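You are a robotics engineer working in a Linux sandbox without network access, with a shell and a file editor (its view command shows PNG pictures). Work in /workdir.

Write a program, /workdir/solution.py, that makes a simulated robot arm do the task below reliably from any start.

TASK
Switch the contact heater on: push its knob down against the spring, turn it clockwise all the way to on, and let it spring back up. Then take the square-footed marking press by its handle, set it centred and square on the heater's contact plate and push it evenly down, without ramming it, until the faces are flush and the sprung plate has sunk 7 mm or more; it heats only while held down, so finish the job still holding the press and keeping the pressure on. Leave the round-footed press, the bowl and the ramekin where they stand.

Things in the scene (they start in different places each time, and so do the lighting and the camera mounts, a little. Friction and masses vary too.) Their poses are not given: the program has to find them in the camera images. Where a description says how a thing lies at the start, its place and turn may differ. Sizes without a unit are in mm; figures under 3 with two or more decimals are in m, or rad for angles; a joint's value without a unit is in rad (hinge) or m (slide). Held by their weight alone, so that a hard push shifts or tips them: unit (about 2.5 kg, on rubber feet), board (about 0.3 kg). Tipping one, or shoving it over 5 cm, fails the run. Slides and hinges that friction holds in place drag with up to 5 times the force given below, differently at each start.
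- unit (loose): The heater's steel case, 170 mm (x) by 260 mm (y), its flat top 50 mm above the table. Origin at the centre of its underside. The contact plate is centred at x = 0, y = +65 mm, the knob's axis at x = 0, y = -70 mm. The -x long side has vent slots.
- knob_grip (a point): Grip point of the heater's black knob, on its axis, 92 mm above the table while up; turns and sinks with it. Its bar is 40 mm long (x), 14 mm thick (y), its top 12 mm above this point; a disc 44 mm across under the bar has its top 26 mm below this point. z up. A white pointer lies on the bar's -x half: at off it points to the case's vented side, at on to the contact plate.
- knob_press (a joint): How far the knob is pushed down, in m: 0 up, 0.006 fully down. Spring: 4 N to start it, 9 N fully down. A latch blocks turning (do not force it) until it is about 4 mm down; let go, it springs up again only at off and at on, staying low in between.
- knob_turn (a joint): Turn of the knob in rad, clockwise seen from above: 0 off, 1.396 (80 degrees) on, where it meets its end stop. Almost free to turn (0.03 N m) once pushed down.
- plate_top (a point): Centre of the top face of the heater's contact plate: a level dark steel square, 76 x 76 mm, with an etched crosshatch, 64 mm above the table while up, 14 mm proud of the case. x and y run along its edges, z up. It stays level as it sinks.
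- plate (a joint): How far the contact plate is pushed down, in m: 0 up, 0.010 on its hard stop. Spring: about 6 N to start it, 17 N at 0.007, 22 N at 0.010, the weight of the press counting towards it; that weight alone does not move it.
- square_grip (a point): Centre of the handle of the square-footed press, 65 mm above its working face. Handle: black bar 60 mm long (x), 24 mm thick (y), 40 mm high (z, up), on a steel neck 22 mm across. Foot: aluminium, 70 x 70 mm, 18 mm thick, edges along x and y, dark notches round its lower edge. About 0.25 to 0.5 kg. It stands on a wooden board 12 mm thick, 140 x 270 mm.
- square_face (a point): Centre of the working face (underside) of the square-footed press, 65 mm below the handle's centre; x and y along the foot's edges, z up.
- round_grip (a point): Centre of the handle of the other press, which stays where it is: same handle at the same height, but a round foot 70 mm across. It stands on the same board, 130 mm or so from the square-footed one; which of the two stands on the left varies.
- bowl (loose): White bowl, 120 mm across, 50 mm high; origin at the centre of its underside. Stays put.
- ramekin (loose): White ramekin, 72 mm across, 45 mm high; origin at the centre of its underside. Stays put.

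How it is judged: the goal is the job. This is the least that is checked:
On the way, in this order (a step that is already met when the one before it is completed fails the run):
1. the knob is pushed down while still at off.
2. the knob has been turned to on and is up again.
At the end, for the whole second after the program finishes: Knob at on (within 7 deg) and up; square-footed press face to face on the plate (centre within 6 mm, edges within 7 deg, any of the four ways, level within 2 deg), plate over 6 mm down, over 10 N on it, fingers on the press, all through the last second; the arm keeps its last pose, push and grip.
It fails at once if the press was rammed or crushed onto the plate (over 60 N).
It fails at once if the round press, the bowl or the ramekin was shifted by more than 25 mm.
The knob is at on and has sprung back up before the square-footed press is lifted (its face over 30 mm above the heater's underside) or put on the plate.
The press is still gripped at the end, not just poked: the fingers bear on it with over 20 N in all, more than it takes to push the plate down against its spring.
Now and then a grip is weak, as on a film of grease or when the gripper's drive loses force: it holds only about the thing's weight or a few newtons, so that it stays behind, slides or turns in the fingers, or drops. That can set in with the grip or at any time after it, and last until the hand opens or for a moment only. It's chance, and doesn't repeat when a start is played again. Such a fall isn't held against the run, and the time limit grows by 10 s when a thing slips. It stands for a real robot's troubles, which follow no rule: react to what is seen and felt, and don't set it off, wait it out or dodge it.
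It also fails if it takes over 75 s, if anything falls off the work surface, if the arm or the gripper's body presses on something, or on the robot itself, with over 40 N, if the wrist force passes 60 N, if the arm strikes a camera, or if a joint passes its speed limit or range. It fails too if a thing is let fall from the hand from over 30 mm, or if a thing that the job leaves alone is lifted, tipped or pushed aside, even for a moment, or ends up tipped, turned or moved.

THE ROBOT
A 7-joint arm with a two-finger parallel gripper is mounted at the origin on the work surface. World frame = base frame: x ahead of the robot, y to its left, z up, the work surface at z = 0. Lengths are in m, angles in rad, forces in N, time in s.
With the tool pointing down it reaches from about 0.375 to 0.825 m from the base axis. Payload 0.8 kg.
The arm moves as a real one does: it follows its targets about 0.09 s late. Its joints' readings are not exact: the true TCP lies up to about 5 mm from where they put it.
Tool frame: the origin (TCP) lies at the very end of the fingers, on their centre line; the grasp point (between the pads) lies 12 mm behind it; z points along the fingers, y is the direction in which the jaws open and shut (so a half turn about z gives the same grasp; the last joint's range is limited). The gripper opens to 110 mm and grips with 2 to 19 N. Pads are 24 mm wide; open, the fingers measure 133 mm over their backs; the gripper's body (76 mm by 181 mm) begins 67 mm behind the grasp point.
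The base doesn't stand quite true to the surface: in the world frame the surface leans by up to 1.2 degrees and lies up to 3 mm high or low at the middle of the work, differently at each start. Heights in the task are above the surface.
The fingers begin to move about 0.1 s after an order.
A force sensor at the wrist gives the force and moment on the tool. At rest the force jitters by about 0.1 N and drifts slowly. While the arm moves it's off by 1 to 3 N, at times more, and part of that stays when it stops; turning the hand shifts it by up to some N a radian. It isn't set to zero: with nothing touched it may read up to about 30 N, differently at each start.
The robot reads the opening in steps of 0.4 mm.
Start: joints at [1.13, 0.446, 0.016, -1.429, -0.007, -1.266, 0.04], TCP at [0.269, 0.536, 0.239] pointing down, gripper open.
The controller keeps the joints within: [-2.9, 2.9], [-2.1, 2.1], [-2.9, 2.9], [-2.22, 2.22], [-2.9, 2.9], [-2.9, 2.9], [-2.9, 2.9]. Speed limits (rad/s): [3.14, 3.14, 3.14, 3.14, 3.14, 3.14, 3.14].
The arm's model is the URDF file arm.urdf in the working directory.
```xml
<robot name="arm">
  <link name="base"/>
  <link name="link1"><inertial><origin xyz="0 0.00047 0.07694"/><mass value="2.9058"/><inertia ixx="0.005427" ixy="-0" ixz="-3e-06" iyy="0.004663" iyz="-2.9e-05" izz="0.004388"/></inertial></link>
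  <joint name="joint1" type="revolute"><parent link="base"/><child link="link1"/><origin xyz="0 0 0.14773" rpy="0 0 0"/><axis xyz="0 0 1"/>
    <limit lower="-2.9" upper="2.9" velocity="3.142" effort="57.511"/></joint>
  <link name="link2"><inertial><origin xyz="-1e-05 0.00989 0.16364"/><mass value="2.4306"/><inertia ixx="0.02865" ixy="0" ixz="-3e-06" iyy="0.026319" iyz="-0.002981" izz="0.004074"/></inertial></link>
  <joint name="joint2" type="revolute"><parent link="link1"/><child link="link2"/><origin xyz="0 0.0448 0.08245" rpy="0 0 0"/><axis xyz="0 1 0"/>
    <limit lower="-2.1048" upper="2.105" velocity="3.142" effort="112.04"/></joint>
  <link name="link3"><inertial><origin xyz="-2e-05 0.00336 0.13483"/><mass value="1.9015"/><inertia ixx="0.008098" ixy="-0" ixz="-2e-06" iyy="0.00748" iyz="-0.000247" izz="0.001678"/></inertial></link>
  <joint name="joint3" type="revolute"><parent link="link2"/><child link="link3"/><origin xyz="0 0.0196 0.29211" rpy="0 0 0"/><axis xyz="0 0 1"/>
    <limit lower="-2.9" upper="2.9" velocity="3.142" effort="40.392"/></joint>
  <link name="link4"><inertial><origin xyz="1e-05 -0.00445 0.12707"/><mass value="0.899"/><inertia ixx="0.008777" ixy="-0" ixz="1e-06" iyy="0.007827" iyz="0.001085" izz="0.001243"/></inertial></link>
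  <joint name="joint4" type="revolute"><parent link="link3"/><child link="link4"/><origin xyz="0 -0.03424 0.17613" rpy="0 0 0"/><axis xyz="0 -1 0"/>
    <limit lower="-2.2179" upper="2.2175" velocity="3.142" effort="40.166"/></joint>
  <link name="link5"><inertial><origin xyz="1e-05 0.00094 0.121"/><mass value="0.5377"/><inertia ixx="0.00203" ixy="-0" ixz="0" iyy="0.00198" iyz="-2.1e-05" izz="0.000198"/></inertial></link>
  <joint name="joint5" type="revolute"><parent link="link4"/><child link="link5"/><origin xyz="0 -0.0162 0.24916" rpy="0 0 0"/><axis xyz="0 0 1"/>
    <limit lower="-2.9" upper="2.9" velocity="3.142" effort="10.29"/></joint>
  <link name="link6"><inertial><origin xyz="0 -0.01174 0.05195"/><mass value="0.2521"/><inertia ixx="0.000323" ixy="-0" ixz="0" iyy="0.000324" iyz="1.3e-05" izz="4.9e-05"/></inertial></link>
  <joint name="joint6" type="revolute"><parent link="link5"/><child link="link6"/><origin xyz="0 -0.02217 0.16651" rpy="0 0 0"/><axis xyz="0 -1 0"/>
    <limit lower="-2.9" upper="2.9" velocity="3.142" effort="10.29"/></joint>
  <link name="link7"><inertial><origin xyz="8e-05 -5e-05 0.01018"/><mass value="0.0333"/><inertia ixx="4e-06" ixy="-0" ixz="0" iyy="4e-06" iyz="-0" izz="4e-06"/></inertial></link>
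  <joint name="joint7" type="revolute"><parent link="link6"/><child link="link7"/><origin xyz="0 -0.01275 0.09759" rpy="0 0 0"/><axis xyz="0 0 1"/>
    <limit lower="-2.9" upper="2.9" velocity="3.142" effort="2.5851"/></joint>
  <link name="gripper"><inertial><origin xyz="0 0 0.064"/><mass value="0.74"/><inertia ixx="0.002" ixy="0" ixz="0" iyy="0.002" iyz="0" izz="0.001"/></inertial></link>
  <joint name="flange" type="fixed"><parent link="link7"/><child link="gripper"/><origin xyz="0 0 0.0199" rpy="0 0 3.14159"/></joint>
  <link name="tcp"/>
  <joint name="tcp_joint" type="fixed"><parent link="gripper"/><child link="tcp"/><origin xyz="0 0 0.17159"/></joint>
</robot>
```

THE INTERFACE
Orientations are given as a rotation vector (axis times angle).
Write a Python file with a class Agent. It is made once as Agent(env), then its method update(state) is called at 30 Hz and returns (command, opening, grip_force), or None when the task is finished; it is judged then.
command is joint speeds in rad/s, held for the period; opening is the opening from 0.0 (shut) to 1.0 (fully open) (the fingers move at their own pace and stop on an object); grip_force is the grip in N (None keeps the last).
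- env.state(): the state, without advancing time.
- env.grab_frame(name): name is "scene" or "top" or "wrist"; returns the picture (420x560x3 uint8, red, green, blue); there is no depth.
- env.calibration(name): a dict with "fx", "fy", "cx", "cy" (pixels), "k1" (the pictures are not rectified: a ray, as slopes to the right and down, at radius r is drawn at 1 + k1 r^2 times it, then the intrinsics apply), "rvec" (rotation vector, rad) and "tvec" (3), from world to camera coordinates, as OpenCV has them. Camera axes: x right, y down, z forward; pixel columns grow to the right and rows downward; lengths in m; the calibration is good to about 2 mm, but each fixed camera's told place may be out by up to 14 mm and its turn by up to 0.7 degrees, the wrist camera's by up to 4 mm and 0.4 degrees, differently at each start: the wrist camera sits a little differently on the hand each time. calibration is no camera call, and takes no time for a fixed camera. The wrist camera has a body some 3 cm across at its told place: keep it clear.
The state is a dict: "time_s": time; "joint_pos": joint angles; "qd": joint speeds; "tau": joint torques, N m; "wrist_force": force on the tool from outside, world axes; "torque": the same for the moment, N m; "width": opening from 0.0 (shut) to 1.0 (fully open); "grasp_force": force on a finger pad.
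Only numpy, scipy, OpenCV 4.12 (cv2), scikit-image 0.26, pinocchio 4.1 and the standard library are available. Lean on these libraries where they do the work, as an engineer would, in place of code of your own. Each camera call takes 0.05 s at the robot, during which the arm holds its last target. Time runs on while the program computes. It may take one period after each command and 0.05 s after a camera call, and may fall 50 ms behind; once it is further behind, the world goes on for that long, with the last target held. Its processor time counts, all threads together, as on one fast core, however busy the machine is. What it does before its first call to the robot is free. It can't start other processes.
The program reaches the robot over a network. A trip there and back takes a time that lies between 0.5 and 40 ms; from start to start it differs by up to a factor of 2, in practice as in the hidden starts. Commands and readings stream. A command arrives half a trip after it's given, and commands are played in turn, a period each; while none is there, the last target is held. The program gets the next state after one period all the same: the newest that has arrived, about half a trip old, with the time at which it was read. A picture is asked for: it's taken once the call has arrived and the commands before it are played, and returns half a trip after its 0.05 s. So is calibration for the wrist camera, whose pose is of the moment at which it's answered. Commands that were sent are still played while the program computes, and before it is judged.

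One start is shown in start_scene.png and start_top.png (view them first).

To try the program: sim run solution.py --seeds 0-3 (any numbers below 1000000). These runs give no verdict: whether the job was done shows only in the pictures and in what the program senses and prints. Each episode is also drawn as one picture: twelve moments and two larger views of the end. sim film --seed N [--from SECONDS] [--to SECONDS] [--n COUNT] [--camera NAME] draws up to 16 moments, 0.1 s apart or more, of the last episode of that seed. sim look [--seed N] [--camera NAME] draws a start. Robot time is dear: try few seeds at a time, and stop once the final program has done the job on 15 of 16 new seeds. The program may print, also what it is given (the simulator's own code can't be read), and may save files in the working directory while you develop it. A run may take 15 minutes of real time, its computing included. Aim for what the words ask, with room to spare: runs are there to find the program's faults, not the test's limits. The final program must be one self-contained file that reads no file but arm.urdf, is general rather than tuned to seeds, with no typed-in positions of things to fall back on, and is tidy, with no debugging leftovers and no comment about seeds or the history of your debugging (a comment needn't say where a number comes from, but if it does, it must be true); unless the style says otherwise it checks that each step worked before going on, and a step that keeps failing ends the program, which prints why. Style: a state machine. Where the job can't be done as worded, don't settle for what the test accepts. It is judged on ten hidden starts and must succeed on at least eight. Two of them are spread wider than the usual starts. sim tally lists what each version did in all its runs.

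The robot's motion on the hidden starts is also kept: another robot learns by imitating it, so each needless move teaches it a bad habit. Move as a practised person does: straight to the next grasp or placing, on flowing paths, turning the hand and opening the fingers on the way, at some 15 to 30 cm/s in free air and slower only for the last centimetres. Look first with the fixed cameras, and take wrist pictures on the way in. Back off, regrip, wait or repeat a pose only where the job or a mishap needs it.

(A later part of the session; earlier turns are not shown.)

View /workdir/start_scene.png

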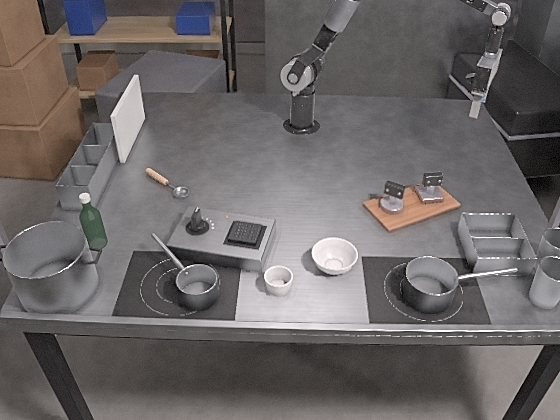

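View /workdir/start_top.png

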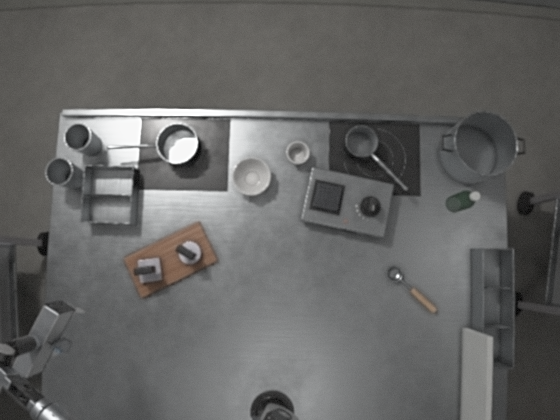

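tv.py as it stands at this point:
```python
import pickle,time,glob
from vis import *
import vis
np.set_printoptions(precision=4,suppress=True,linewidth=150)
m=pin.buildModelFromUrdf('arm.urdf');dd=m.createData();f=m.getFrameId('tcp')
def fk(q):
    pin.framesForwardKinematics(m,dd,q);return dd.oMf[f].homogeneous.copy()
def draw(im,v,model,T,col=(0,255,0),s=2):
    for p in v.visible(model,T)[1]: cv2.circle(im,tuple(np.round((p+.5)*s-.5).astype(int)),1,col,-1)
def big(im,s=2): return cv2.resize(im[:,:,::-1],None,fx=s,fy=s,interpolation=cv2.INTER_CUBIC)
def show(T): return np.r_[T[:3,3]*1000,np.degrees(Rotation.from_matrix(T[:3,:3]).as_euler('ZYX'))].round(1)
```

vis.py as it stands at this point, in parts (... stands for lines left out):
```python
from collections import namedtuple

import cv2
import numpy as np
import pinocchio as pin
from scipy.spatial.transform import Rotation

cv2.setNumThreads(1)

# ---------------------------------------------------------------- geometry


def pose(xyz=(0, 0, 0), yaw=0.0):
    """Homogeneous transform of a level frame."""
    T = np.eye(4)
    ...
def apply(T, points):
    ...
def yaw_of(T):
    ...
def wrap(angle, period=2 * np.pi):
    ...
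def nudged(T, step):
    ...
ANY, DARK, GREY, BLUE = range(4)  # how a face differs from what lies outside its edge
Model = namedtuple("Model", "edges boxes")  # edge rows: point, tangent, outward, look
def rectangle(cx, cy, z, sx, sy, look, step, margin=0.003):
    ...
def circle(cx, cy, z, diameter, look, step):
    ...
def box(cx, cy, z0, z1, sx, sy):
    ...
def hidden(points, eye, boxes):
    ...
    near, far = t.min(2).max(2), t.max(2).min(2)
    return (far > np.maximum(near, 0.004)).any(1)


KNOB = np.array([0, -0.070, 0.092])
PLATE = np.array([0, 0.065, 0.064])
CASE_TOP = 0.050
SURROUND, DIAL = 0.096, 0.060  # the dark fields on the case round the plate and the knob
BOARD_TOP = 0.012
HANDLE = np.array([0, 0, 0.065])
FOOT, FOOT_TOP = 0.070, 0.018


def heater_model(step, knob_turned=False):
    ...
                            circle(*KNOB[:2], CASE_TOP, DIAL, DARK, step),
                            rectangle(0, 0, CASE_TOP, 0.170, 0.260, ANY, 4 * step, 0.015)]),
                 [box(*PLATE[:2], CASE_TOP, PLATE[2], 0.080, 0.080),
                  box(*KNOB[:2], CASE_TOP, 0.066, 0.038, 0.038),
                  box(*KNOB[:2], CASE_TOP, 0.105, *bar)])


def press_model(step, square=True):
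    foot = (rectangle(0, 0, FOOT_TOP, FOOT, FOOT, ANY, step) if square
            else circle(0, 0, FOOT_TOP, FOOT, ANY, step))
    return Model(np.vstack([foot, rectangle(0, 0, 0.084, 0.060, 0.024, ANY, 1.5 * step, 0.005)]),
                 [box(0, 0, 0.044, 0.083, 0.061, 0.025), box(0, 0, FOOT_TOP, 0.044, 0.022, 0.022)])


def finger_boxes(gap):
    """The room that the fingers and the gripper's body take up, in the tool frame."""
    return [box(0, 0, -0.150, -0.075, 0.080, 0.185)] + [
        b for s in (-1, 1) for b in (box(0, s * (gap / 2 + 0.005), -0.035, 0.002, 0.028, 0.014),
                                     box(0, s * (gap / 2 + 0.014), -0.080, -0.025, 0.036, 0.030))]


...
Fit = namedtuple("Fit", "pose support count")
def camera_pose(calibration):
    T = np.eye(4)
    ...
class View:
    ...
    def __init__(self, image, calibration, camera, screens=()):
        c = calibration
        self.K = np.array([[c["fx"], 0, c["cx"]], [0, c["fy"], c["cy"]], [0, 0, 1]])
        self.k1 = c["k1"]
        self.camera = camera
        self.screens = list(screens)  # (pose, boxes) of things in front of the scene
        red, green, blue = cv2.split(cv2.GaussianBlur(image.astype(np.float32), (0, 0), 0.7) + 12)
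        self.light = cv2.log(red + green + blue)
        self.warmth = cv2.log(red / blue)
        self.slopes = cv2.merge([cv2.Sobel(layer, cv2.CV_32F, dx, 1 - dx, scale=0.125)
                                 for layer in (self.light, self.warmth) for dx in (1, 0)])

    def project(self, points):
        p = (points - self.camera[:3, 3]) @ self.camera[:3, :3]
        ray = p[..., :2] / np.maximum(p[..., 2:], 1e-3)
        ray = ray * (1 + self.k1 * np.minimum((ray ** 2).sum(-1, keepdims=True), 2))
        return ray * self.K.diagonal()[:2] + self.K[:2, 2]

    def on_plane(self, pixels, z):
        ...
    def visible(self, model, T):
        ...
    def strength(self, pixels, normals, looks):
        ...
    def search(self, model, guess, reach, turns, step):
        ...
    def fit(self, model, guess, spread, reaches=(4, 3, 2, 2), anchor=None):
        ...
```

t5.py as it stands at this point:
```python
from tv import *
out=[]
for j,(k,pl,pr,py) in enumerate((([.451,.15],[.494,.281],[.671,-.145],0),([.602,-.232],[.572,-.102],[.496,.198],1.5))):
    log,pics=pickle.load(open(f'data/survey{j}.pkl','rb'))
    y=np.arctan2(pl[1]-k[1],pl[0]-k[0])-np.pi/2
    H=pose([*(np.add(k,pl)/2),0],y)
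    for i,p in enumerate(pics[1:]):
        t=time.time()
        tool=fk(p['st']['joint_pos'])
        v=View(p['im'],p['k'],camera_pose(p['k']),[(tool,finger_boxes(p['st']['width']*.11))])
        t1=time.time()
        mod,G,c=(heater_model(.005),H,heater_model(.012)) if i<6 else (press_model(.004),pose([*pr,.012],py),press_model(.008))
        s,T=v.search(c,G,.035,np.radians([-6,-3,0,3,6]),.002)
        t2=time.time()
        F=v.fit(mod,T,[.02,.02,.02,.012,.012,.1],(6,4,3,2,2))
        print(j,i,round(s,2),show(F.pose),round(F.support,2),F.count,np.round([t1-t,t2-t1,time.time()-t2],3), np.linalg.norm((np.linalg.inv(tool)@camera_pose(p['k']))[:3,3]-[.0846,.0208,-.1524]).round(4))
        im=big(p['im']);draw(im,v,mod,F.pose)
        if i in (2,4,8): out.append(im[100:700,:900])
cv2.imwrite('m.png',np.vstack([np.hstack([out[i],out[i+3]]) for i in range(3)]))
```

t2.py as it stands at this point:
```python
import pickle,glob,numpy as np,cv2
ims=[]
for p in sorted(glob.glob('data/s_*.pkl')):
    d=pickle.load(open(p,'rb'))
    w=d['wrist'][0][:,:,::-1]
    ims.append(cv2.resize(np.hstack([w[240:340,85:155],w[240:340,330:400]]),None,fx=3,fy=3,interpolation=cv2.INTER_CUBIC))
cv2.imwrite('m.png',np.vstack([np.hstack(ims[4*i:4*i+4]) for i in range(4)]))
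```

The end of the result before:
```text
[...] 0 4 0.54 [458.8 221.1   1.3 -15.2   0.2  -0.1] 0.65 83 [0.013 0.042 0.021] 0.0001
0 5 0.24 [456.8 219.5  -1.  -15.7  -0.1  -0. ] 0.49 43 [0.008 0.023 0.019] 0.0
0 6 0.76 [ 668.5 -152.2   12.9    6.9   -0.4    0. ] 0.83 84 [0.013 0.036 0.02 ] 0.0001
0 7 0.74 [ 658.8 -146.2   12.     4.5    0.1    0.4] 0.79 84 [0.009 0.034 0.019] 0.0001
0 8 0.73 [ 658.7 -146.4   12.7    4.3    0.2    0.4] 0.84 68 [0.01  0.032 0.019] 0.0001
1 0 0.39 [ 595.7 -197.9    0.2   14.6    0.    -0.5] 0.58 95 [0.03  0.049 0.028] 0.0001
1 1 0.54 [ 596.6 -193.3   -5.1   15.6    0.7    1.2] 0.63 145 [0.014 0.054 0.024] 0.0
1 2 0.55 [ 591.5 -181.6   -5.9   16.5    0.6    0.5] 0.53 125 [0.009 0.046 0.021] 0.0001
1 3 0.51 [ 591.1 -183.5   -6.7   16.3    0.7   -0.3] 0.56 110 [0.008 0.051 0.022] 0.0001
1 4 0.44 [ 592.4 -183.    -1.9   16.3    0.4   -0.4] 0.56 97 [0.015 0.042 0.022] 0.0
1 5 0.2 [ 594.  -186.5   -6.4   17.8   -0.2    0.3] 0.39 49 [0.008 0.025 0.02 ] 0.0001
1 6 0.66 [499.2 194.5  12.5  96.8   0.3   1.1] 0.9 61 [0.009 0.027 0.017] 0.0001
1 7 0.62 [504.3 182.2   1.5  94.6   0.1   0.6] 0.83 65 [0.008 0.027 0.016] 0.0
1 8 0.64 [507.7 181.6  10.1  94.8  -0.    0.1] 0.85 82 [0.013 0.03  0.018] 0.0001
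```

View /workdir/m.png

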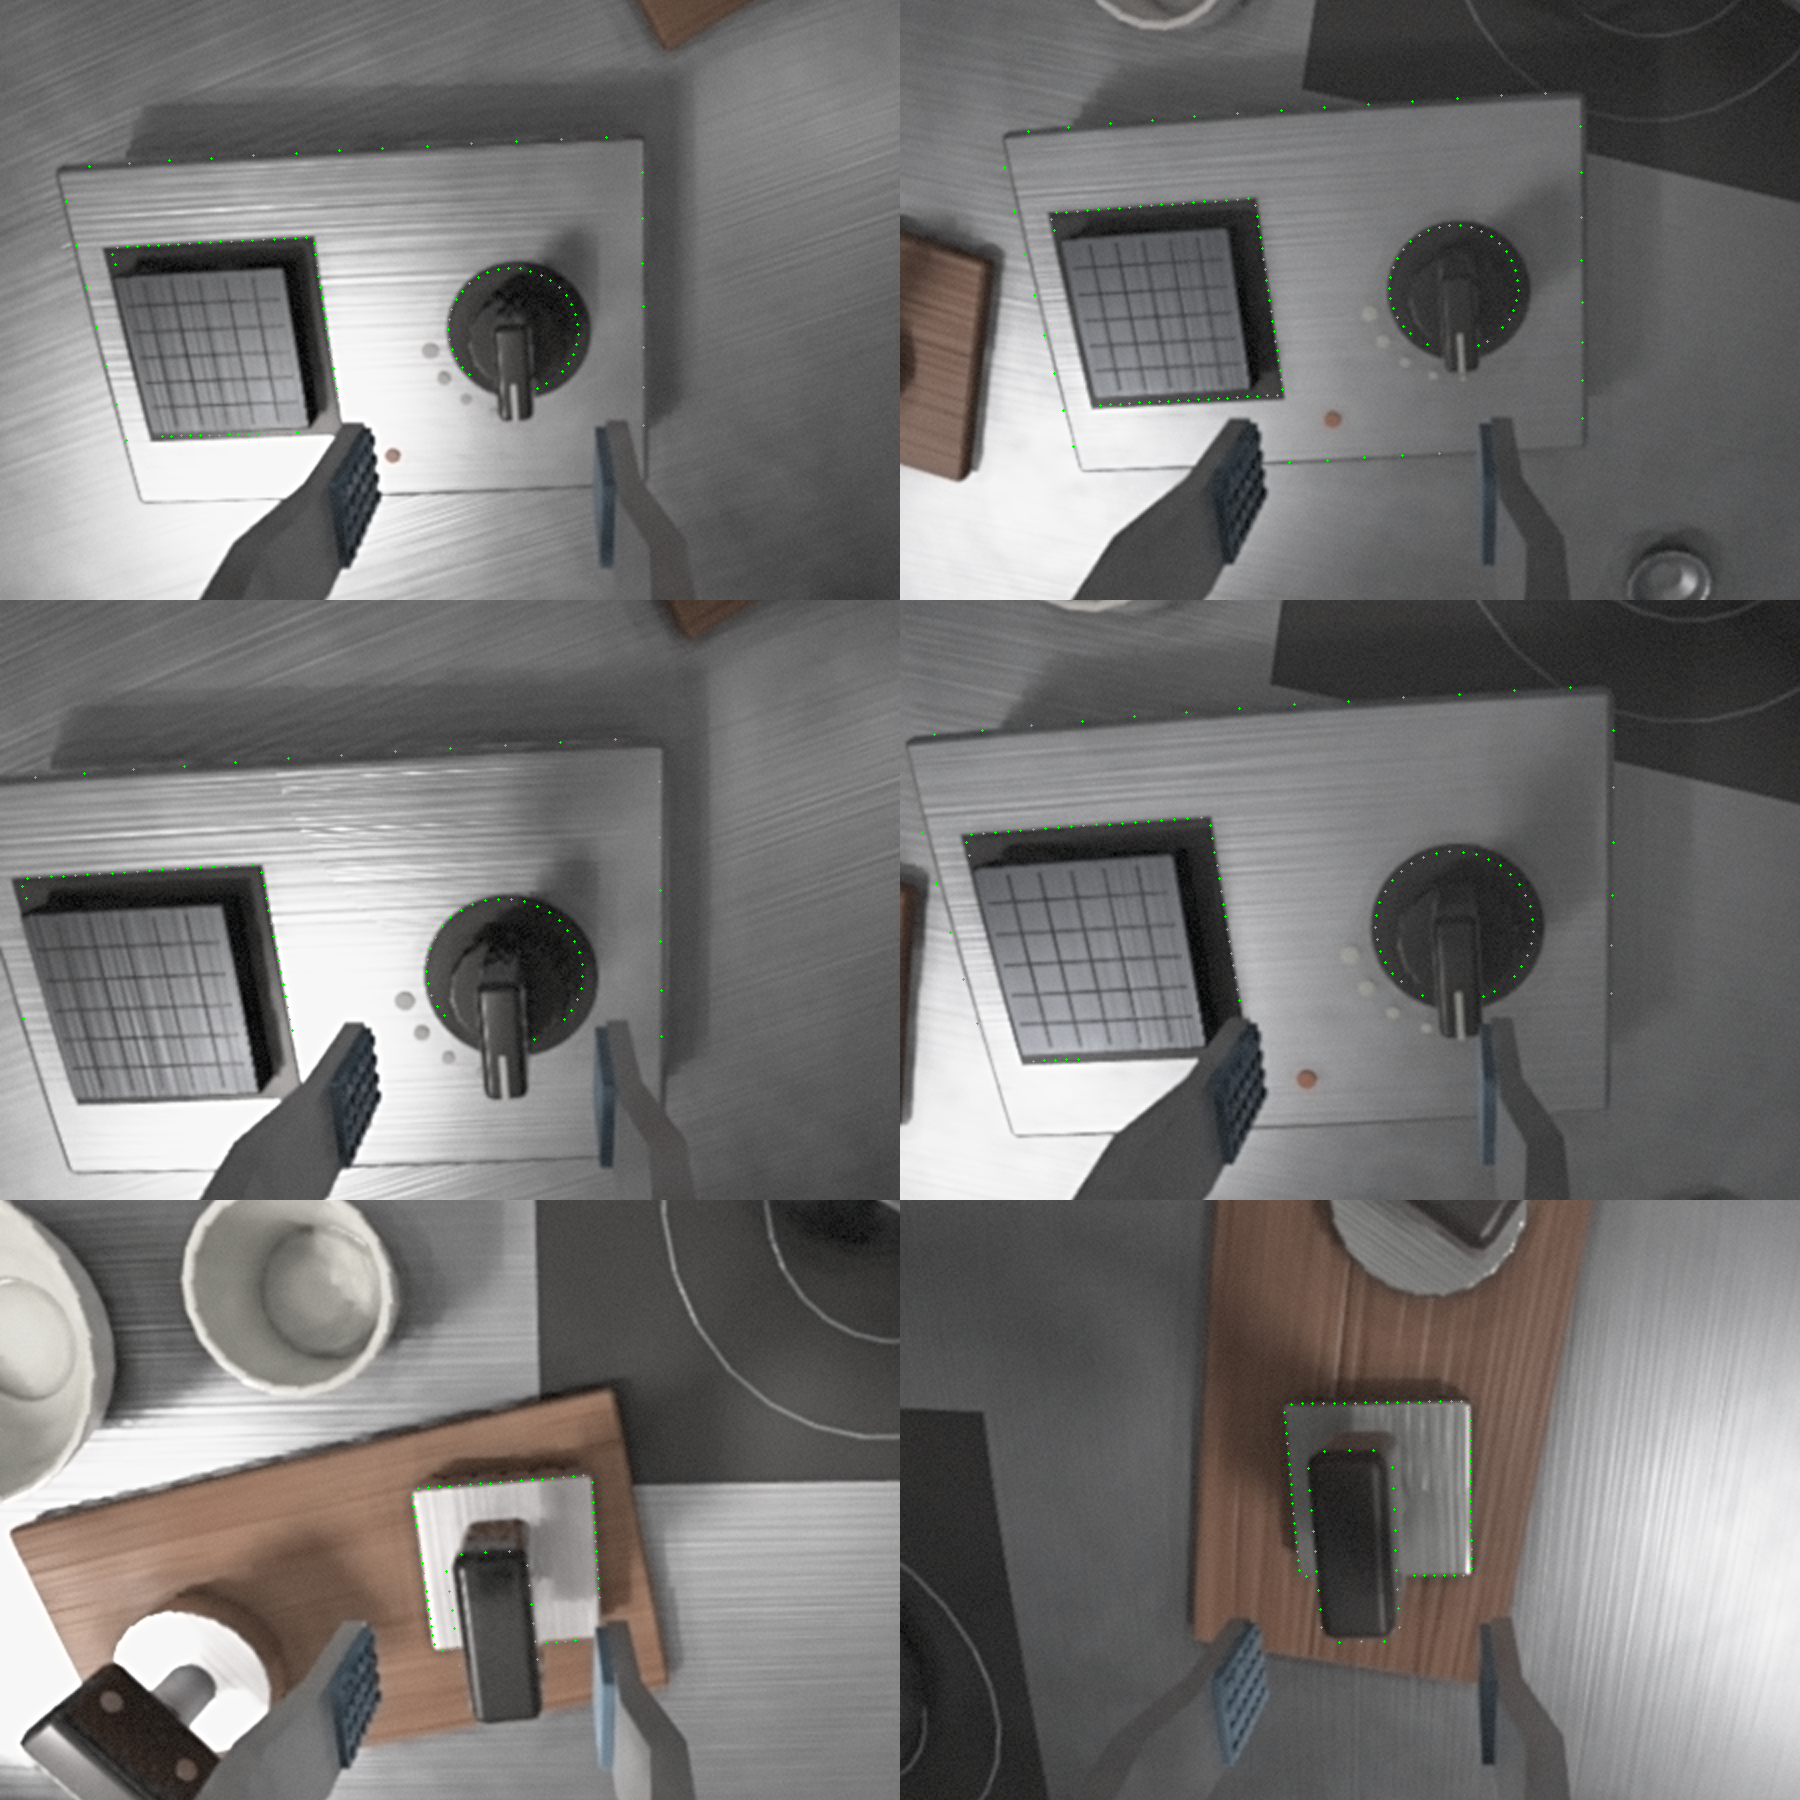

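```bash
cd /workdir; python - <<'E'
import re
s=open('vis.py').read()
a=s.index('        red, green, blue =');b=s.index('    def project')
s=s[:a]+'''        red, green, blue = cv2.split(cv2.GaussianBlur(image, (3, 3), 0.7).astype(np.float32) + 12)
        self.light = red + green + blue
        self.warmth = 3 * (red - blue) / self.light
        layers = ((self.light, 1 / cv2.blur(self.light, (13, 13))), (self.warmth, 1))
        self.slopes = cv2.merge([cv2.Sobel(layer, cv2.CV_32F, dx, 1 - dx, scale=0.125) * gain
                                 for layer, gain in layers for dx in (1, 0)])

'''+s[b:]
open('vis.py','w').write(s)
E
cat > t6.py <<'E'
from tv import *
from scipy.optimize import least_squares
def miss(v,mod,T,reach=2.5):
    l,p,n,k=v.visible(mod,T); span=np.arange(-reach,reach+.01,.1)
    e=v.strength(p[:,None]+span[:,None]*n[:,None],n,k);c=np.maximum(e-.6*e.max(1,keepdims=True),0)+1e-9
    return (c*span).sum(1)/c.sum(1)
for j,H in enumerate((pose([.4585,.221,0],np.radians(-15.3)),pose([.592,-.183,-.003],np.radians(16.3)))):
    log,pics=pickle.load(open(f'data/survey{j}.pkl','rb'))
    for i in (3,5):
        p=pics[i];tool=fk(p['st']['joint_pos'])
        v=View(p['im'],p['k'],camera_pose(p['k']),[(tool,finger_boxes(p['st']['width']*.11))])
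        res=[]
        for S in (.096,.098,.099,.100,.101,.102):
          for D in (.064,.065,.066,.067,.068,.069,.07):
            vis.SURROUND,vis.DIAL=S,D
            mod=heater_model(.005);mod=Model(mod.edges[mod.edges[:,9]==DARK],mod.boxes)
            s,T=v.search(mod,H,.006,[0],.001)
            F=v.fit(mod,T,[.02,.02,.02,.012,.012,.1],(6,4,3,2,2))
            res.append((np.mean(np.abs(miss(v,mod,F.pose))).round(3),S,D,list(show(F.pose).tolist())))
        for r in sorted(res)[:3]:print(j,i,r)
# pads
views=[]
for p in sorted(glob.glob('data/s_*.pkl')):
    d=pickle.load(open(p,'rb'));tool=fk(d['state']['joint_pos']);views.append(View(*d['wrist'],np.linalg.inv(tool)@camera_pose(d['wrist'][1])))
from scipy.spatial import ConvexHull
import itertools
def pad_model(v,gap,hw,z0,z1,th,o=0):
    rows=[]
    for s in(-1,1):
        P=np.array(list(itertools.product([-hw,hw],[s*(gap/2+o),s*(gap/2+o+th)],[z0,z1])))
        P=P[ConvexHull(v.project(P)).vertices]
        for a,b in zip(P,np.roll(P,1,0)):
            L=np.linalg.norm(b-a)
            if L>.01:
                for u in np.linspace(.15,.85,8): rows.append([*(a+u*(b-a)),*(b-a)/L,*((a+b)/2-P.mean(0))*50,BLUE])
    return Model(np.array(rows),[])
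def ev(x,pr=False):
    R=[];O=[]
    for v in views:
        mod=pad_model(v,.11,*x)
        s,T=v.search(mod,np.eye(4),.006,[0],.001)
        F=v.fit(mod,T,[.01,.01,.01,1e-5,1e-5,.004],(4,3,2))
        R.append(miss(v,mod,F.pose));O.append(F.pose[:3,3]*1000)
        if pr:print(show(F.pose),F.support,s)
    if pr: print(np.mean(O,0),np.std(O,0),np.mean(np.abs(R)),np.mean(R,0).reshape(-1,8).mean(1))
    return np.r_[np.ravel(R),np.mean(O,0)[[2]]*3]
x=np.array([.011,-.028,-.002,.003,0])
for it in range(4):
    r=ev(x);J=np.stack([(ev(x+.0003*e)-r)/.0003 for e in np.eye(5)],1);x=x-np.linalg.lstsq(J,r,rcond=None)[0];print(x*1000)
ev(x,True)
E
python t6.py
```

```text
0 3 (np.float64(0.11), 0.096, 0.065, [459.4, 218.2, 8.6, -15.7, 0.1, 0.2])
0 3 (np.float64(0.21), 0.096, 0.066, [459.3, 219.0, 7.4, -15.9, 0.0, 0.7])
0 3 (np.float64(0.228), 0.096, 0.064, [459.6, 217.4, 9.9, -15.5, 0.2, -0.3])
0 5 (np.float64(0.169), 0.096, 0.065, [458.9, 218.0, 8.1, -15.6, 0.3, 0.1])
0 5 (np.float64(0.193), 0.096, 0.066, [459.1, 218.8, 7.2, -15.9, -0.1, 0.7])
0 5 (np.float64(0.267), 0.098, 0.065, [458.8, 218.1, 9.2, -15.2, 0.2, 0.1])
1 3 (np.float64(0.138), 0.096, 0.065, [593.0, -184.3, 1.4, 16.3, 0.6, -0.2])
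1 3 (np.float64(0.149), 0.096, 0.066, [592.6, -183.7, 0.3, 16.1, 0.5, 0.5])
1 3 (np.float64(0.275), 0.096, 0.064, [593.6, -184.7, 2.3, 16.5, 0.5, -0.6])
1 5 (np.float64(0.162), 0.096, 0.066, [592.8, -183.5, 0.3, 16.1, 0.4, 0.4])
1 5 (np.float64(0.208), 0.096, 0.065, [593.2, -184.0, 1.4, 16.3, 0.6, -0.2])
1 5 (np.float64(0.292), 0.098, 0.065, [593.0, -183.9, 2.5, 16.7, 0.4, -0.1])
[ 10.9758 -27.8954  -1.5712   2.871    0.7206]
[ 10.804  -27.5838  -0.9672   2.8281   1.3187]
[ 10.6029 -26.9451  -0.47     2.9637   1.5556]
[ 10.4537 -26.3043   0.0734   3.0793   1.7098]
[-2.8  1.6 -0.2  0.   0.   0. ] 0.921875 0.5459175109863281
[-2.4 -2.4  0.8 -0.   0.   0. ] 0.953125 0.5070347189903259
[-3.3  1.2  0.5  0.1  0.  -0. ] 0.8125 0.5570480227470398
[ 0.   0.7 -0.7 -0.1 -0.  -0. ] 0.890625 0.5234633088111877
[-0.3  0.4  3.9  0.   0.   0. ] 0.90625 0.3750135600566864
[2.5 1.2 3.4 0.1 0.  0. ] 0.84375 0.43295955657958984
[-0.9 -0.5  0.3 -0.1  0.  -0. ] 0.890625 0.5306597948074341
[-1.   1.6 -2.4  0.  -0.   0. ] 0.890625 0.48320308327674866
[-0.5  2.   0.7  0.1 -0.   0. ] 0.875 0.49599090218544006
[-1.6 -0.8 -0.5  0.1  0.  -0. ] 0.90625 0.506934404373169
[-3.7  1.7  2.7  0.1 -0.  -0. ] 0.96875 0.44972556829452515
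[-3.2 -2.3  3.2 -0.  -0.   0. ] 0.9375 0.40273627638816833
[ 1.   0.2 -1.7  0.   0.  -0. ] 0.953125 0.5346722602844238
[-0.5  2.7 -1.5  0.1  0.  -0. ] 0.828125 0.48848956823349
[-0.1 -3.2 -1.4  0.1 -0.  -0. ] 0.9375 0.448977530002594
[-2.1  1.4  0.2  0.1  0.  -0. ] 0.953125 0.5003597140312195
[-1.1739  0.3509  0.4569] [1.6258 1.679  1.8848] 0.41104547163003236 [ 0.1227 -0.2762 -0.144  -0.14    0.0579 -0.0938 -0.0317  0.2554]
```

```bash
cd /workdir; sed -i 's/SURROUND, DIAL = 0.096, 0.060/SURROUND, DIAL = 0.096, 0.0655/' vis.py; python - <<'E'
s=open('t6.py').read()
a=s.index('for j,H');b=s.index('# pads')
s=s[:a]+s[b:]
s=s.replace('np.mean(O,0)[[2]]*3','np.mean(O,0)[[0,2]]*10').replace('range(4)','range(6)')
open('t7.py','w').write(s)
E
python t7.py; cat > t8.py <<'E'
from tv import *
for j,H in enumerate((pose([.459,.218,.008],np.radians(-15.6)),pose([.593,-.184,.001],np.radians(16.3)))):
    log,pics=pickle.load(open(f'data/survey{j}.pkl','rb'))
    X=np.linalg.inv(fk(pics[0]['st']['joint_pos']))@camera_pose(pics[0]['k'])
    for i in (1,2,3,4,5):
        p=pics[i]
        S=[l[0] for l in log[:p['n']]]+[p['st']]
        ts=[s['time_s'] for s in S];Q=np.array([s['joint_pos'] for s in S])
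        for back in (.07,.06,.05,.04,.03,.0) if i in(1,2,4) else (0,):
            t=p['st']['time_s']-back
            tool=fk(np.array([np.interp(t,ts,Q[:,k]) for k in range(7)]))
            v=View(p['im'],p['k'],tool@X,[(tool,finger_boxes(p['st']['width']*.11))])
            s,T=v.search(heater_model(.012),H,.03,np.radians([-3,0,3]),.002)
            F=v.fit(heater_model(.005),T,[.02,.02,.02,.006,.006,.1],(6,4,3,2,2))
            print(j,i,back,round(s,2),show(F.pose),round(F.support,2))
    t=np.array([l[0]['time_s'] for l in log])
    for k in range(0,len(log),15):
        st,q,p=log[k];print(round(t[k],2),(fk(st['joint_pos'])[:3,3]-p[:3])*1000,st['wrist_force']-log[0][0]['wrist_force'],st['torque']-log[0][0]['torque'],st['width'])
E
python t8.py
```

```text
[ 10.9721 -28.1474  -1.8026   2.8935   0.8021]
[ 10.6589 -27.8045  -1.5629   2.914    0.9531]
[ 10.4242 -27.4275  -1.2744   2.9943   1.0341]
[ 10.247  -27.1761  -1.245    3.1262   1.0214]
[ 10.1292 -27.0075  -1.326    3.2529   0.9834]
[ 10.0686 -26.8533  -1.2827   3.3209   0.9883]
[-1.7  1.8 -0.7  0.   0.   0. ] 0.9375 0.5486605763435364
[-1.4 -2.2  0.2 -0.   0.   0. ] 0.96875 0.5271721482276917
[-2.4  1.5 -0.1  0.1  0.  -0. ] 0.828125 0.5479556918144226
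[ 1.   0.9 -1.1 -0.1  0.  -0. ] 0.90625 0.5210185050964355
[0.6 0.6 3.4 0.  0.  0. ] 0.90625 0.3783857524394989
[ 3.4  1.4  2.8  0.1  0.  -0. ] 0.859375 0.4543183445930481
[ 0.1 -0.2 -0.2 -0.1  0.  -0. ] 0.890625 0.5482854843139648
[-0.   1.7 -3.   0.1 -0.   0. ] 0.90625 0.4651760458946228
[ 0.4  2.2  0.1  0.1 -0.   0. ] 0.890625 0.494546502828598
[-0.6 -0.5 -1.   0.1  0.  -0. ] 0.921875 0.4740467369556427
[-2.7  1.9  2.2  0.1  0.  -0. ] 0.984375 0.48107990622520447
[-2.3 -2.1  2.7 -0.1 -0.   0. ] 0.96875 0.42122188210487366
[ 2.   0.4 -2.2  0.   0.  -0. ] 0.90625 0.5001739263534546
[ 0.5  2.9 -2.2  0.1  0.  -0. ] 0.859375 0.4751044511795044
[ 0.9 -2.9 -2.   0.1 -0.  -0. ] 0.90625 0.4390944242477417
[-1.2  1.6 -0.3  0.1  0.  -0. ] 0.9375 0.5010956525802612
[-0.2189  0.5679 -0.0924] [1.6112 1.6614 1.8766] 0.4014858696914585 [ 0.1635 -0.148  -0.1254 -0.0371  0.0697 -0.1841 -0.0883  0.1369]
0 1 0.07 0.58 [460.7 224.4   6.8 -14.8  -0.    0.2] 0.87
0 1 0.06 0.63 [461.2 221.5   6.5 -15.3  -0.    0.2] 0.87
0 1 0.05 0.62 [461.7 218.6   6.2 -15.7  -0.    0.2] 0.87
0 1 0.04 0.61 [462.2 215.6   6.  -16.2  -0.    0.2] 0.87
0 1 0.03 0.58 [462.6 212.7   5.7 -16.7  -0.    0.2] 0.87
0 1 0.0 0.62 [463.8 203.9   4.8 -18.1  -0.    0.2] 0.87
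0 2 0.07 0.62 [457.7 221.1   6.5 -15.2   0.1  -0. ] 0.81
0 2 0.06 0.65 [458.5 219.9   6.4 -15.5   0.1  -0. ] 0.81
0 2 0.05 0.65 [459.2 218.6   6.4 -15.7   0.1  -0. ] 0.81
0 2 0.04 0.63 [459.9 217.4   6.3 -16.    0.1  -0. ] 0.81
0 2 0.03 0.63 [460.6 216.1   6.2 -16.2   0.1  -0. ] 0.81
0 2 0.0 0.56 [462.8 212.3   6.  -16.9   0.1  -0. ] 0.81
0 3 0 0.67 [459.1 218.4   7.2 -15.7   0.1  -0.1] 0.81
0 4 0.07 0.66 [458.9 218.3   9.1 -15.7   0.1  -0.1] 0.77
0 4 0.06 0.68 [458.8 218.3   7.8 -15.7   0.1  -0.1] 0.77
0 4 0.05 0.68 [458.7 218.2   6.6 -15.7   0.1  -0.1] 0.77
0 4 0.04 0.66 [458.6 218.2   5.3 -15.7   0.1  -0.1] 0.76
0 4 0.03 0.63 [458.5 218.1   4.1 -15.7   0.1  -0.1] 0.76
0 4 0.0 0.55 [458.2 218.    0.3 -15.7   0.1  -0.1] 0.76
0 5 0 0.59 [459.  218.2   7.4 -15.7   0.    0.1] 0.79
0.0 [-0.0025  0.0052  0.0006] [0. 0. 0.] [0. 0. 0.] 0.9998543335761109
0.55 [-4.0077  9.23    2.302 ] [-0.0983  0.4214 -0.5315] [ 0.0017  0.0027 -0.0032] 0.5418790968681719
1.05 [-9.8128 21.4203  3.4249] [0.245  0.3667 0.3025] [-0.0217  0.0352  0.0241] 0.49992716678805543
1.55 [-12.6062  27.4803   4.3247] [0.7156 0.3523 0.2815] [-0.0759  0.0831  0.0461] 0.49992716678805543
2.1 [-10.4352  22.9076   3.6312] [ 1.0821 -0.8781  0.7195] [-0.0948  0.1614  0.0915] 0.49992716678805543
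2.65 [-3.1888  6.0967  3.9326] [ 1.4673 -1.3792  0.1335] [-0.0915  0.2349  0.134 ] 0.49992716678805543
3.15 [ 0.3339  0.1254 -0.196 ] [ 1.5844 -1.7866 -0.2052] [-0.1032  0.2162  0.1437] 0.49992716678805543
3.71 [0.7576 0.0992 5.4729] [ 1.3517 -1.9852  0.1727] [-0.1005  0.2277  0.1428] 0.49992716678805543
4.26 [ 0.1955 -0.0196  6.6793] [ 1.6385 -2.2864  0.1653] [-0.103   0.2219  0.1413] 0.49992716678805543
4.81 [0.4446 0.0579 0.3073] [ 1.3722 -1.8807  0.0744] [-0.0988  0.2182  0.1232] 0.49992716678805543
5.31 [-1.0528 -0.0482 -0.171 ] [ 1.8091 -2.8597 -0.5123] [-0.0828  0.2495  0.1579] 0.49992716678805543
5.81 [-2.792  -0.9719 -1.6383] [ 0.9995 -3.5703  0.4104] [0.0399 0.3433 0.2302] 0.49992716678805543
6.31 [-1.1814 -0.6881 -2.1162] [-0.304  -3.7068 -0.1482] [0.0949 0.3359 0.2338] 0.49992716678805543
6.86 [-0.6247  1.9047  0.3001] [-0.0981 -3.4473  0.0436] [0.1109 0.3568 0.2489] 0.49992716678805543
7.36 [-12.2436  15.7427   0.2228] [ 0.2904 -3.1665  0.5148] [0.0891 0.3762 0.2411] 0.49992716678805543
7.86 [-19.6709  25.2772  -0.9518] [ 1.5988 -2.528   1.0505] [-0.015   0.3285  0.2288] 0.49992716678805543
8.36 [-15.8579  19.585    0.157 ] [ 1.0334 -3.6618  0.253 ] [-0.0889  0.2309  0.158 ] 0.49992716678805543
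8.91 [-3.5729  7.6904  2.5906] [ 1.3882 -1.7589  0.1407] [-0.1024  0.1739  0.1056] 0.49992716678805543
9.41 [ 0.0906 -0.6359  1.2277] [ 1.2854 -1.144   0.2882] [-0.0972  0.1696  0.1008] 0.49992716678805543
9.96 [ 0.5774 -0.2071  5.0934] [ 1.0849 -1.2766  0.04  ] [-0.1034  0.175   0.1008] 0.49992716678805543
10.46 [ 0.9674 -0.2688  8.6962] [ 1.5062 -1.0725 -0.2669] [-0.0952  0.1625  0.0954] 0.49992716678805543
10.96 [ 0.4278 -0.1578  1.9012] [ 1.6583 -1.2131 -0.1592] [-0.1117  0.1694  0.1037] 0.49992716678805543
1 1 0.07 0.6 [ 593.6 -172.7    1.6   17.     0.2    0.1] 0.89
1 1 0.06 0.61 [ 594.5 -177.9    1.4   16.7    0.2    0. ] 0.89
1 1 0.05 0.64 [ 595.3 -183.1    1.2   16.4    0.2    0. ] 0.89
1 1 0.04 0.63 [ 596.1 -188.3    1.    16.     0.2    0. ] 0.89
1 1 0.03 0.6 [ 596.9 -193.6    0.9   15.7    0.2    0. ] 0.89
1 1 0.0 0.51 [ 598.9 -209.6    0.3   14.8    0.2    0. ] 0.89
1 2 0.07 0.65 [ 591.3 -178.3    0.9   16.6    0.2   -0. ] 0.82
1 2 0.06 0.62 [ 592.3 -180.7    0.8   16.4    0.2   -0. ] 0.82
1 2 0.05 0.62 [ 593.3 -183.     0.6   16.3    0.2   -0. ] 0.82
1 2 0.04 0.64 [ 594.2 -185.4    0.5   16.1    0.2   -0. ] 0.82
1 2 0.03 0.63 [ 595.2 -187.8    0.3   16.     0.2   -0. ] 0.82
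1 2 0.0 0.57 [ 598.  -194.9   -0.1   15.6    0.2   -0. ] 0.82
1 3 0 0.67 [ 592.9 -184.     0.2   16.2    0.2    0. ] 0.84
1 4 0.07 0.68 [ 593.3 -184.1    3.    16.2    0.2    0. ] 0.83
1 4 0.06 0.67 [ 593.1 -184.     1.7   16.2    0.2    0. ] 0.83
1 4 0.05 0.67 [ 592.8 -183.9    0.3   16.2    0.2    0. ] 0.83
1 4 0.04 0.65 [ 592.6 -183.8   -1.    16.2    0.2    0. ] 0.83
1 4 0.03 0.63 [ 592.4 -183.7   -2.3   16.2    0.2    0. ] 0.83
1 4 0.0 0.53 [ 591.7 -183.5   -6.2   16.2    0.3    0.1] 0.83
1 5 0 0.63 [ 593.1 -183.8    0.5   16.2    0.2    0.1] 0.86
0.0 [-0.0045  0.0104  0.0006] [0. 0. 0.] [0. 0. 0.] 0.9998543335761109
0.55 [-7.9472 18.2899  2.3271] [0.0062 1.3904 0.4905] [ 0.0106  0.0269 -0.0022] 0.5418790968681719
1.05 [-18.3997  43.8407   4.0842] [-1.4011  0.2561  1.1302] [ 0.0236  0.0434 -0.0214] 0.49992716678805543
1.55 [-23.6946  56.4122   5.2085] [-0.7064  0.8421 -0.3313] [ 0.0352  0.0314 -0.0325] 0.49992716678805543
2.1 [-23.919   42.8809   4.2136] [-0.8084  0.234  -0.2256] [ 0.0375  0.0277 -0.0424] 0.49992716678805543
2.66 [-11.6448  14.8019   2.4237] [-1.3394  0.6556  0.8333] [ 0.1122  0.0873 -0.0426] 0.49992716678805543
3.16 [-0.1009  0.0258  0.943 ] [-0.8695 -0.1589 -0.0332] [ 0.0579  0.03   -0.0427] 0.49992716678805543
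3.71 [ 0.6151 -0.3452  6.2885] [-1.3303  0.1009 -0.1753] [ 0.0739  0.0633 -0.0378] 0.49992716678805543
4.26 [ 0.4252 -0.28    6.8237] [-0.8856 -0.6935 -0.1829] [ 0.0652  0.0387 -0.0379] 0.49992716678805543
4.81 [ 0.4485 -0.2783  0.4196] [-1.0663 -0.1903  0.028 ] [ 0.0623  0.0384 -0.0514] 0.49992716678805543
5.31 [-1.6504  0.5048 -0.9038] [-1.5974 -0.1738  0.1305] [ 0.0833  0.0418 -0.0287] 0.49992716678805543
5.81 [-2.7323  0.5296 -1.8801] [-2.1461  0.486  -0.1852] [ 0.1294 -0.0048  0.0851] 0.49992716678805543
6.31 [-0.9521  0.0626 -2.6151] [-1.9417  1.1022 -0.2258] [ 0.1499 -0.0396  0.1382] 0.49992716678805543
6.87 [ 2.1495 -3.2602  1.3198] [-1.5991  1.2139 -0.0239] [ 0.1399 -0.0449  0.1538] 0.49992716678805543
7.37 [  5.45   -25.0415  -1.4626] [-2.6538  0.2557  0.4896] [ 0.112  -0.0325  0.1324] 0.49992716678805543
7.87 [  9.3639 -37.752   -2.6811] [-2.7172  0.595  -0.3714] [0.1299 0.0048 0.0599] 0.49992716678805543
8.37 [  7.8421 -29.3506  -1.8759] [-2.0104  0.4358  0.5999] [ 0.1071  0.0338 -0.0062] 0.49992716678805543
8.92 [-0.8922 -6.5472 -0.6599] [-2.1802  0.4625 -0.3578] [ 0.1085  0.0445 -0.0188] 0.49992716678805543
9.42 [ 0.386  -0.2003  0.72  ] [-1.3156 -0.0161  0.0395] [ 0.091   0.0313 -0.0311] 0.49992716678805543
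9.97 [ 0.2096 -0.0618  4.5797] [-1.6182 -0.0501 -0.3317] [ 0.0949  0.0328 -0.0244] 0.49992716678805543
10.47 [ 4.4727  1.9937 11.6628] [-1.6332  0.287   0.3472] [ 0.1314 -0.0092  0.0726] 0.49992716678805543
10.97 [4.3578 1.4463 5.0963] [-1.8773  1.5938  0.6547] [ 0.1391 -0.0465  0.1927] 0.49992716678805543
```

```bash
cd /workdir; python - <<'E'
s=open('vis.py').read()
a=s.index('def press_model');b=s.index('def finger_boxes')
s=s[:a]+'''def press_model(step, square=True, look=ANY, handle=True):
    edges = (rectangle(0, 0, FOOT_TOP, FOOT, FOOT, look, step) if square
             else circle(0, 0, FOOT_TOP, FOOT, look, step))
    if handle:
        edges = np.vstack([edges, rectangle(0, 0, 0.083, 0.060, 0.024, DARK, step, 0.005)])
    return Model(edges, [box(0, 0, 0.044, 0.083, 0.061, 0.025), box(0, 0, FOOT_TOP, 0.044, 0.022, 0.022)])


'''+s[b:]
s=s.replace("from scipy.spatial.transform import Rotation\n","from scipy.spatial.transform import Rotation\nfrom skimage.feature import peak_local_max\n")
s+='''

CELL = 0.004
GRID = np.stack(np.meshgrid(np.arange(0.2, 0.95, CELL), np.arange(-0.8, 0.8, CELL), indexing="ij"), -1)
IN_REACH = np.abs(np.linalg.norm(GRID, axis=-1) - 0.6) < 0.3


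def ground_map(view, layer, z):
    """A layer of the picture redrawn on GRID, for things at height z."""
    pixels = view.project(np.dstack([GRID, np.full(GRID.shape[:2], z)]))
    return cv2.remap(layer, pixels.astype(np.float32), None, cv2.INTER_LINEAR, borderMode=cv2.BORDER_REPLICATE)


def find_heater(view):
    """The heater in an overview: a dark square with a dark disc at the right distance."""
    light = np.log(ground_map(view, view.light, CASE_TOP))

    def darkness(size):
        return cv2.GaussianBlur(light, (0, 0), 0.55 * size / CELL) - cv2.GaussianBlur(light, (0, 0), 0.3 * size / CELL)

    squares, discs = darkness(SURROUND), darkness(DIAL)
    yaws = np.radians(np.arange(0, 360, 3))
    to_knob = (PLATE[1] - KNOB[1]) / CELL * np.c_[np.sin(yaws), -np.cos(yaws)]
    model, found = heater_model(0.012), []
    for cell in peak_local_max(squares * IN_REACH, min_distance=8, num_peaks=8):
        ring = np.clip(np.round(cell + to_knob).astype(int), 0, np.array(light.shape) - 1)
        yaw = yaws[discs[ring[:, 0], ring[:, 1]].argmax()]
        guess = pose([*GRID[tuple(cell)], 0], yaw) @ pose([0, -PLATE[1], 0])
        found.append(view.search(model, guess, 0.012, np.radians([-4, 0, 4]), 0.003))
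    print(sorted([round(f[0],2) for f in found])[::-1][:3],end=' ')
    score, T = max(found, key=lambda f: f[0], default=(0, None))
    return view.fit(model, T, [0.02, 0.02, 1e-4, 1e-4, 1e-4, 0.1], (2, 2)).pose if score > 0.3 else None


def find_presses(view):
    """The two presses on the wooden board in an overview: (square, round) poses."""
    warmth = ground_map(view, view.warmth, BOARD_TOP + FOOT_TOP)
    wood = (warmth - np.median(warmth[IN_REACH]) > 0.25) & IN_REACH
    outlines = cv2.findContours(wood.astype(np.uint8), cv2.RETR_EXTERNAL, cv2.CHAIN_APPROX_SIMPLE)[0]
    if not outlines:
        return None
    board = np.zeros(wood.shape, np.uint8)
    cv2.fillConvexPoly(board, cv2.convexHull(max(outlines, key=cv2.contourArea)), 1)
    holes = cv2.GaussianBlur((board & ~wood).astype(np.float32), (0, 0), 0.02 / CELL)
    cells = peak_local_max(holes, min_distance=round(0.06 / CELL), num_peaks=2, threshold_abs=0.3)
    if len(cells) < 2:
        return None
    turns = np.radians(np.arange(0, 180, 10))
    (square_a, round_a), (square_b, round_b) = [
        [view.search(press_model(0.008, square, GREY), pose([*GRID[tuple(cell)], BOARD_TOP]), 0.018, turns, 0.002)
         for square in (True, False)] for cell in cells]
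    print(np.round([square_a[0], round_a[0],square_b[0], round_b[0]],2))
    if square_a[0] + round_b[0] > square_b[0] + round_a[0]:
        return square_a[1], round_b[1]
    return square_b[1], round_a[1]
'''
open('vis.py','w').write(s)
E
cat > t9.py <<'E'
from tv import *
out=[]
for p in sorted(glob.glob('data/s_*.pkl')):
    d=pickle.load(open(p,'rb'));t=time.time()
    v=View(*d['top'],camera_pose(d['top'][1]))
    H=find_heater(v);t1=time.time();P=find_presses(v);print('   ',show(H),show(P[0]),round(t1-t,2),round(time.time()-t1,2))
    im=big(d['top'][0],3);draw(im,v,heater_model(.012),H,s=3);draw(im,v,press_model(.008),P[0],s=3);draw(im,v,press_model(.008,False),P[1],(0,0,255),s=3)
    c=(v.project((P[0][:3,3]+P[1][:3,3])/2)*3).astype(int);out.append(im[c[1]-110:c[1]+110,c[0]-170:c[0]+170])
cv2.imwrite('m.png',np.vstack([np.hstack(out[4*i:4*i+4]) for i in range(4)]))
E
python t9.py
```

View /workdir/m.png

```text
[0.69, 0.33, 0.31] [0.72 0.64 0.61 0.72]
    [472.9 224.   -0.  -17.2  -0.    0. ] [ 666. -146.   12.    0.    0.    0.] 0.15 0.23
[0.67, 0.45, 0.44] [0.71 0.64 0.59 0.69]
    [ 583.8 -167.7   -0.    15.2    0.     0. ] [498. 196.  12.  90.   0.   0.] 0.13 0.2
[0.68, 0.34, 0.33] [0.72 0.64 0.6  0.7 ]
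    [459.2 194.5  -0.  -14.3  -0.    0. ] [ 484. -168.   12.   70.    0.    0.] 0.13 0.2
[0.67, 0.38, 0.37] [0.66 0.58 0.6  0.69]
    [ 490.8 -305.9   -0.     2.9    0.     0. ] [524.  64.  12. 170.   0.   0.] 0.12 0.19
[0.67, 0.32, 0.32] [0.69 0.6  0.6  0.7 ]
    [565.4 252.   -0.  -15.4   0.   -0. ] [530. -64.  12. 160.   0.   0.] 0.11 0.2
[0.63, 0.34, 0.31] [0.67 0.58 0.59 0.69]
    [ 459.4 -104.7   -0.    -8.4    0.     0. ] [456. 136.  12. 150.   0.   0.] 0.13 0.19
[0.65, 0.36, 0.35] [0.68 0.6  0.63 0.71]
    [ 499.1 -282.7   -0.    -9.3    0.     0. ] [436. 102.  12.  80.   0.   0.] 0.1 0.23
[0.66, 0.32, 0.3] [0.68 0.6  0.6  0.69]
    [ 460.9 -290.4   -0.    16.6   -0.     0. ] [630. 156.  12. 100.   0.   0.] 0.11 0.23
[0.68, 0.39, 0.36] [0.67 0.62 0.59 0.69]
    [ 490.4 -249.    -0.     9.1   -0.     0. ] [466. 204.  12.  20.   0.   0.] 0.12 0.23
[0.67, 0.32, 0.32] [0.71 0.63 0.63 0.73]
    [420.6 204.   -0.    9.6  -0.   -0. ] [ 600. -176.   12.  170.    0.    0.] 0.12 0.26
[0.68, 0.34, 0.31] [0.69 0.62 0.6  0.69]
    [472.4 300.9  -0.  -16.2  -0.   -0. ] [430. -40.  12.  10.   0.   0.] 0.1 0.19
[0.65, 0.35, 0.34] [0.67 0.59 0.6  0.7 ]
    [533.5 206.5  -0.  -12.4   0.    0. ] [518. -96.  12.  10.   0.   0.] 0.11 0.22
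[0.69, 0.35, 0.32] [0.71 0.62 0.61 0.69]
    [ 468.  -292.2   -0.   -11.5    0.     0. ] [414. 220.  12. 120.   0.   0.] 0.1 0.22
[0.64, 0.36, 0.34] [0.64 0.55 0.36 0.39]
    [ 546.7 -175.8   -0.    -8.4    0.     0. ] [518.  78.  12. 140.   0.   0.] 0.09 0.21
[0.68, 0.33, 0.31] [0.63 0.56 0.51 0.61]
    [523.5 214.9  -0.  -15.6  -0.   -0. ] [ 492. -282.   12.  140.    0.    0.] 0.09 0.23
[0.69, 0.49, 0.28] [0.69 0.62 0.59 0.69]
    [ 570.2 -121.2   -0.    12.8    0.     0. ] [630. 114.  12. 110.   0.   0.] 0.1 0.22
```

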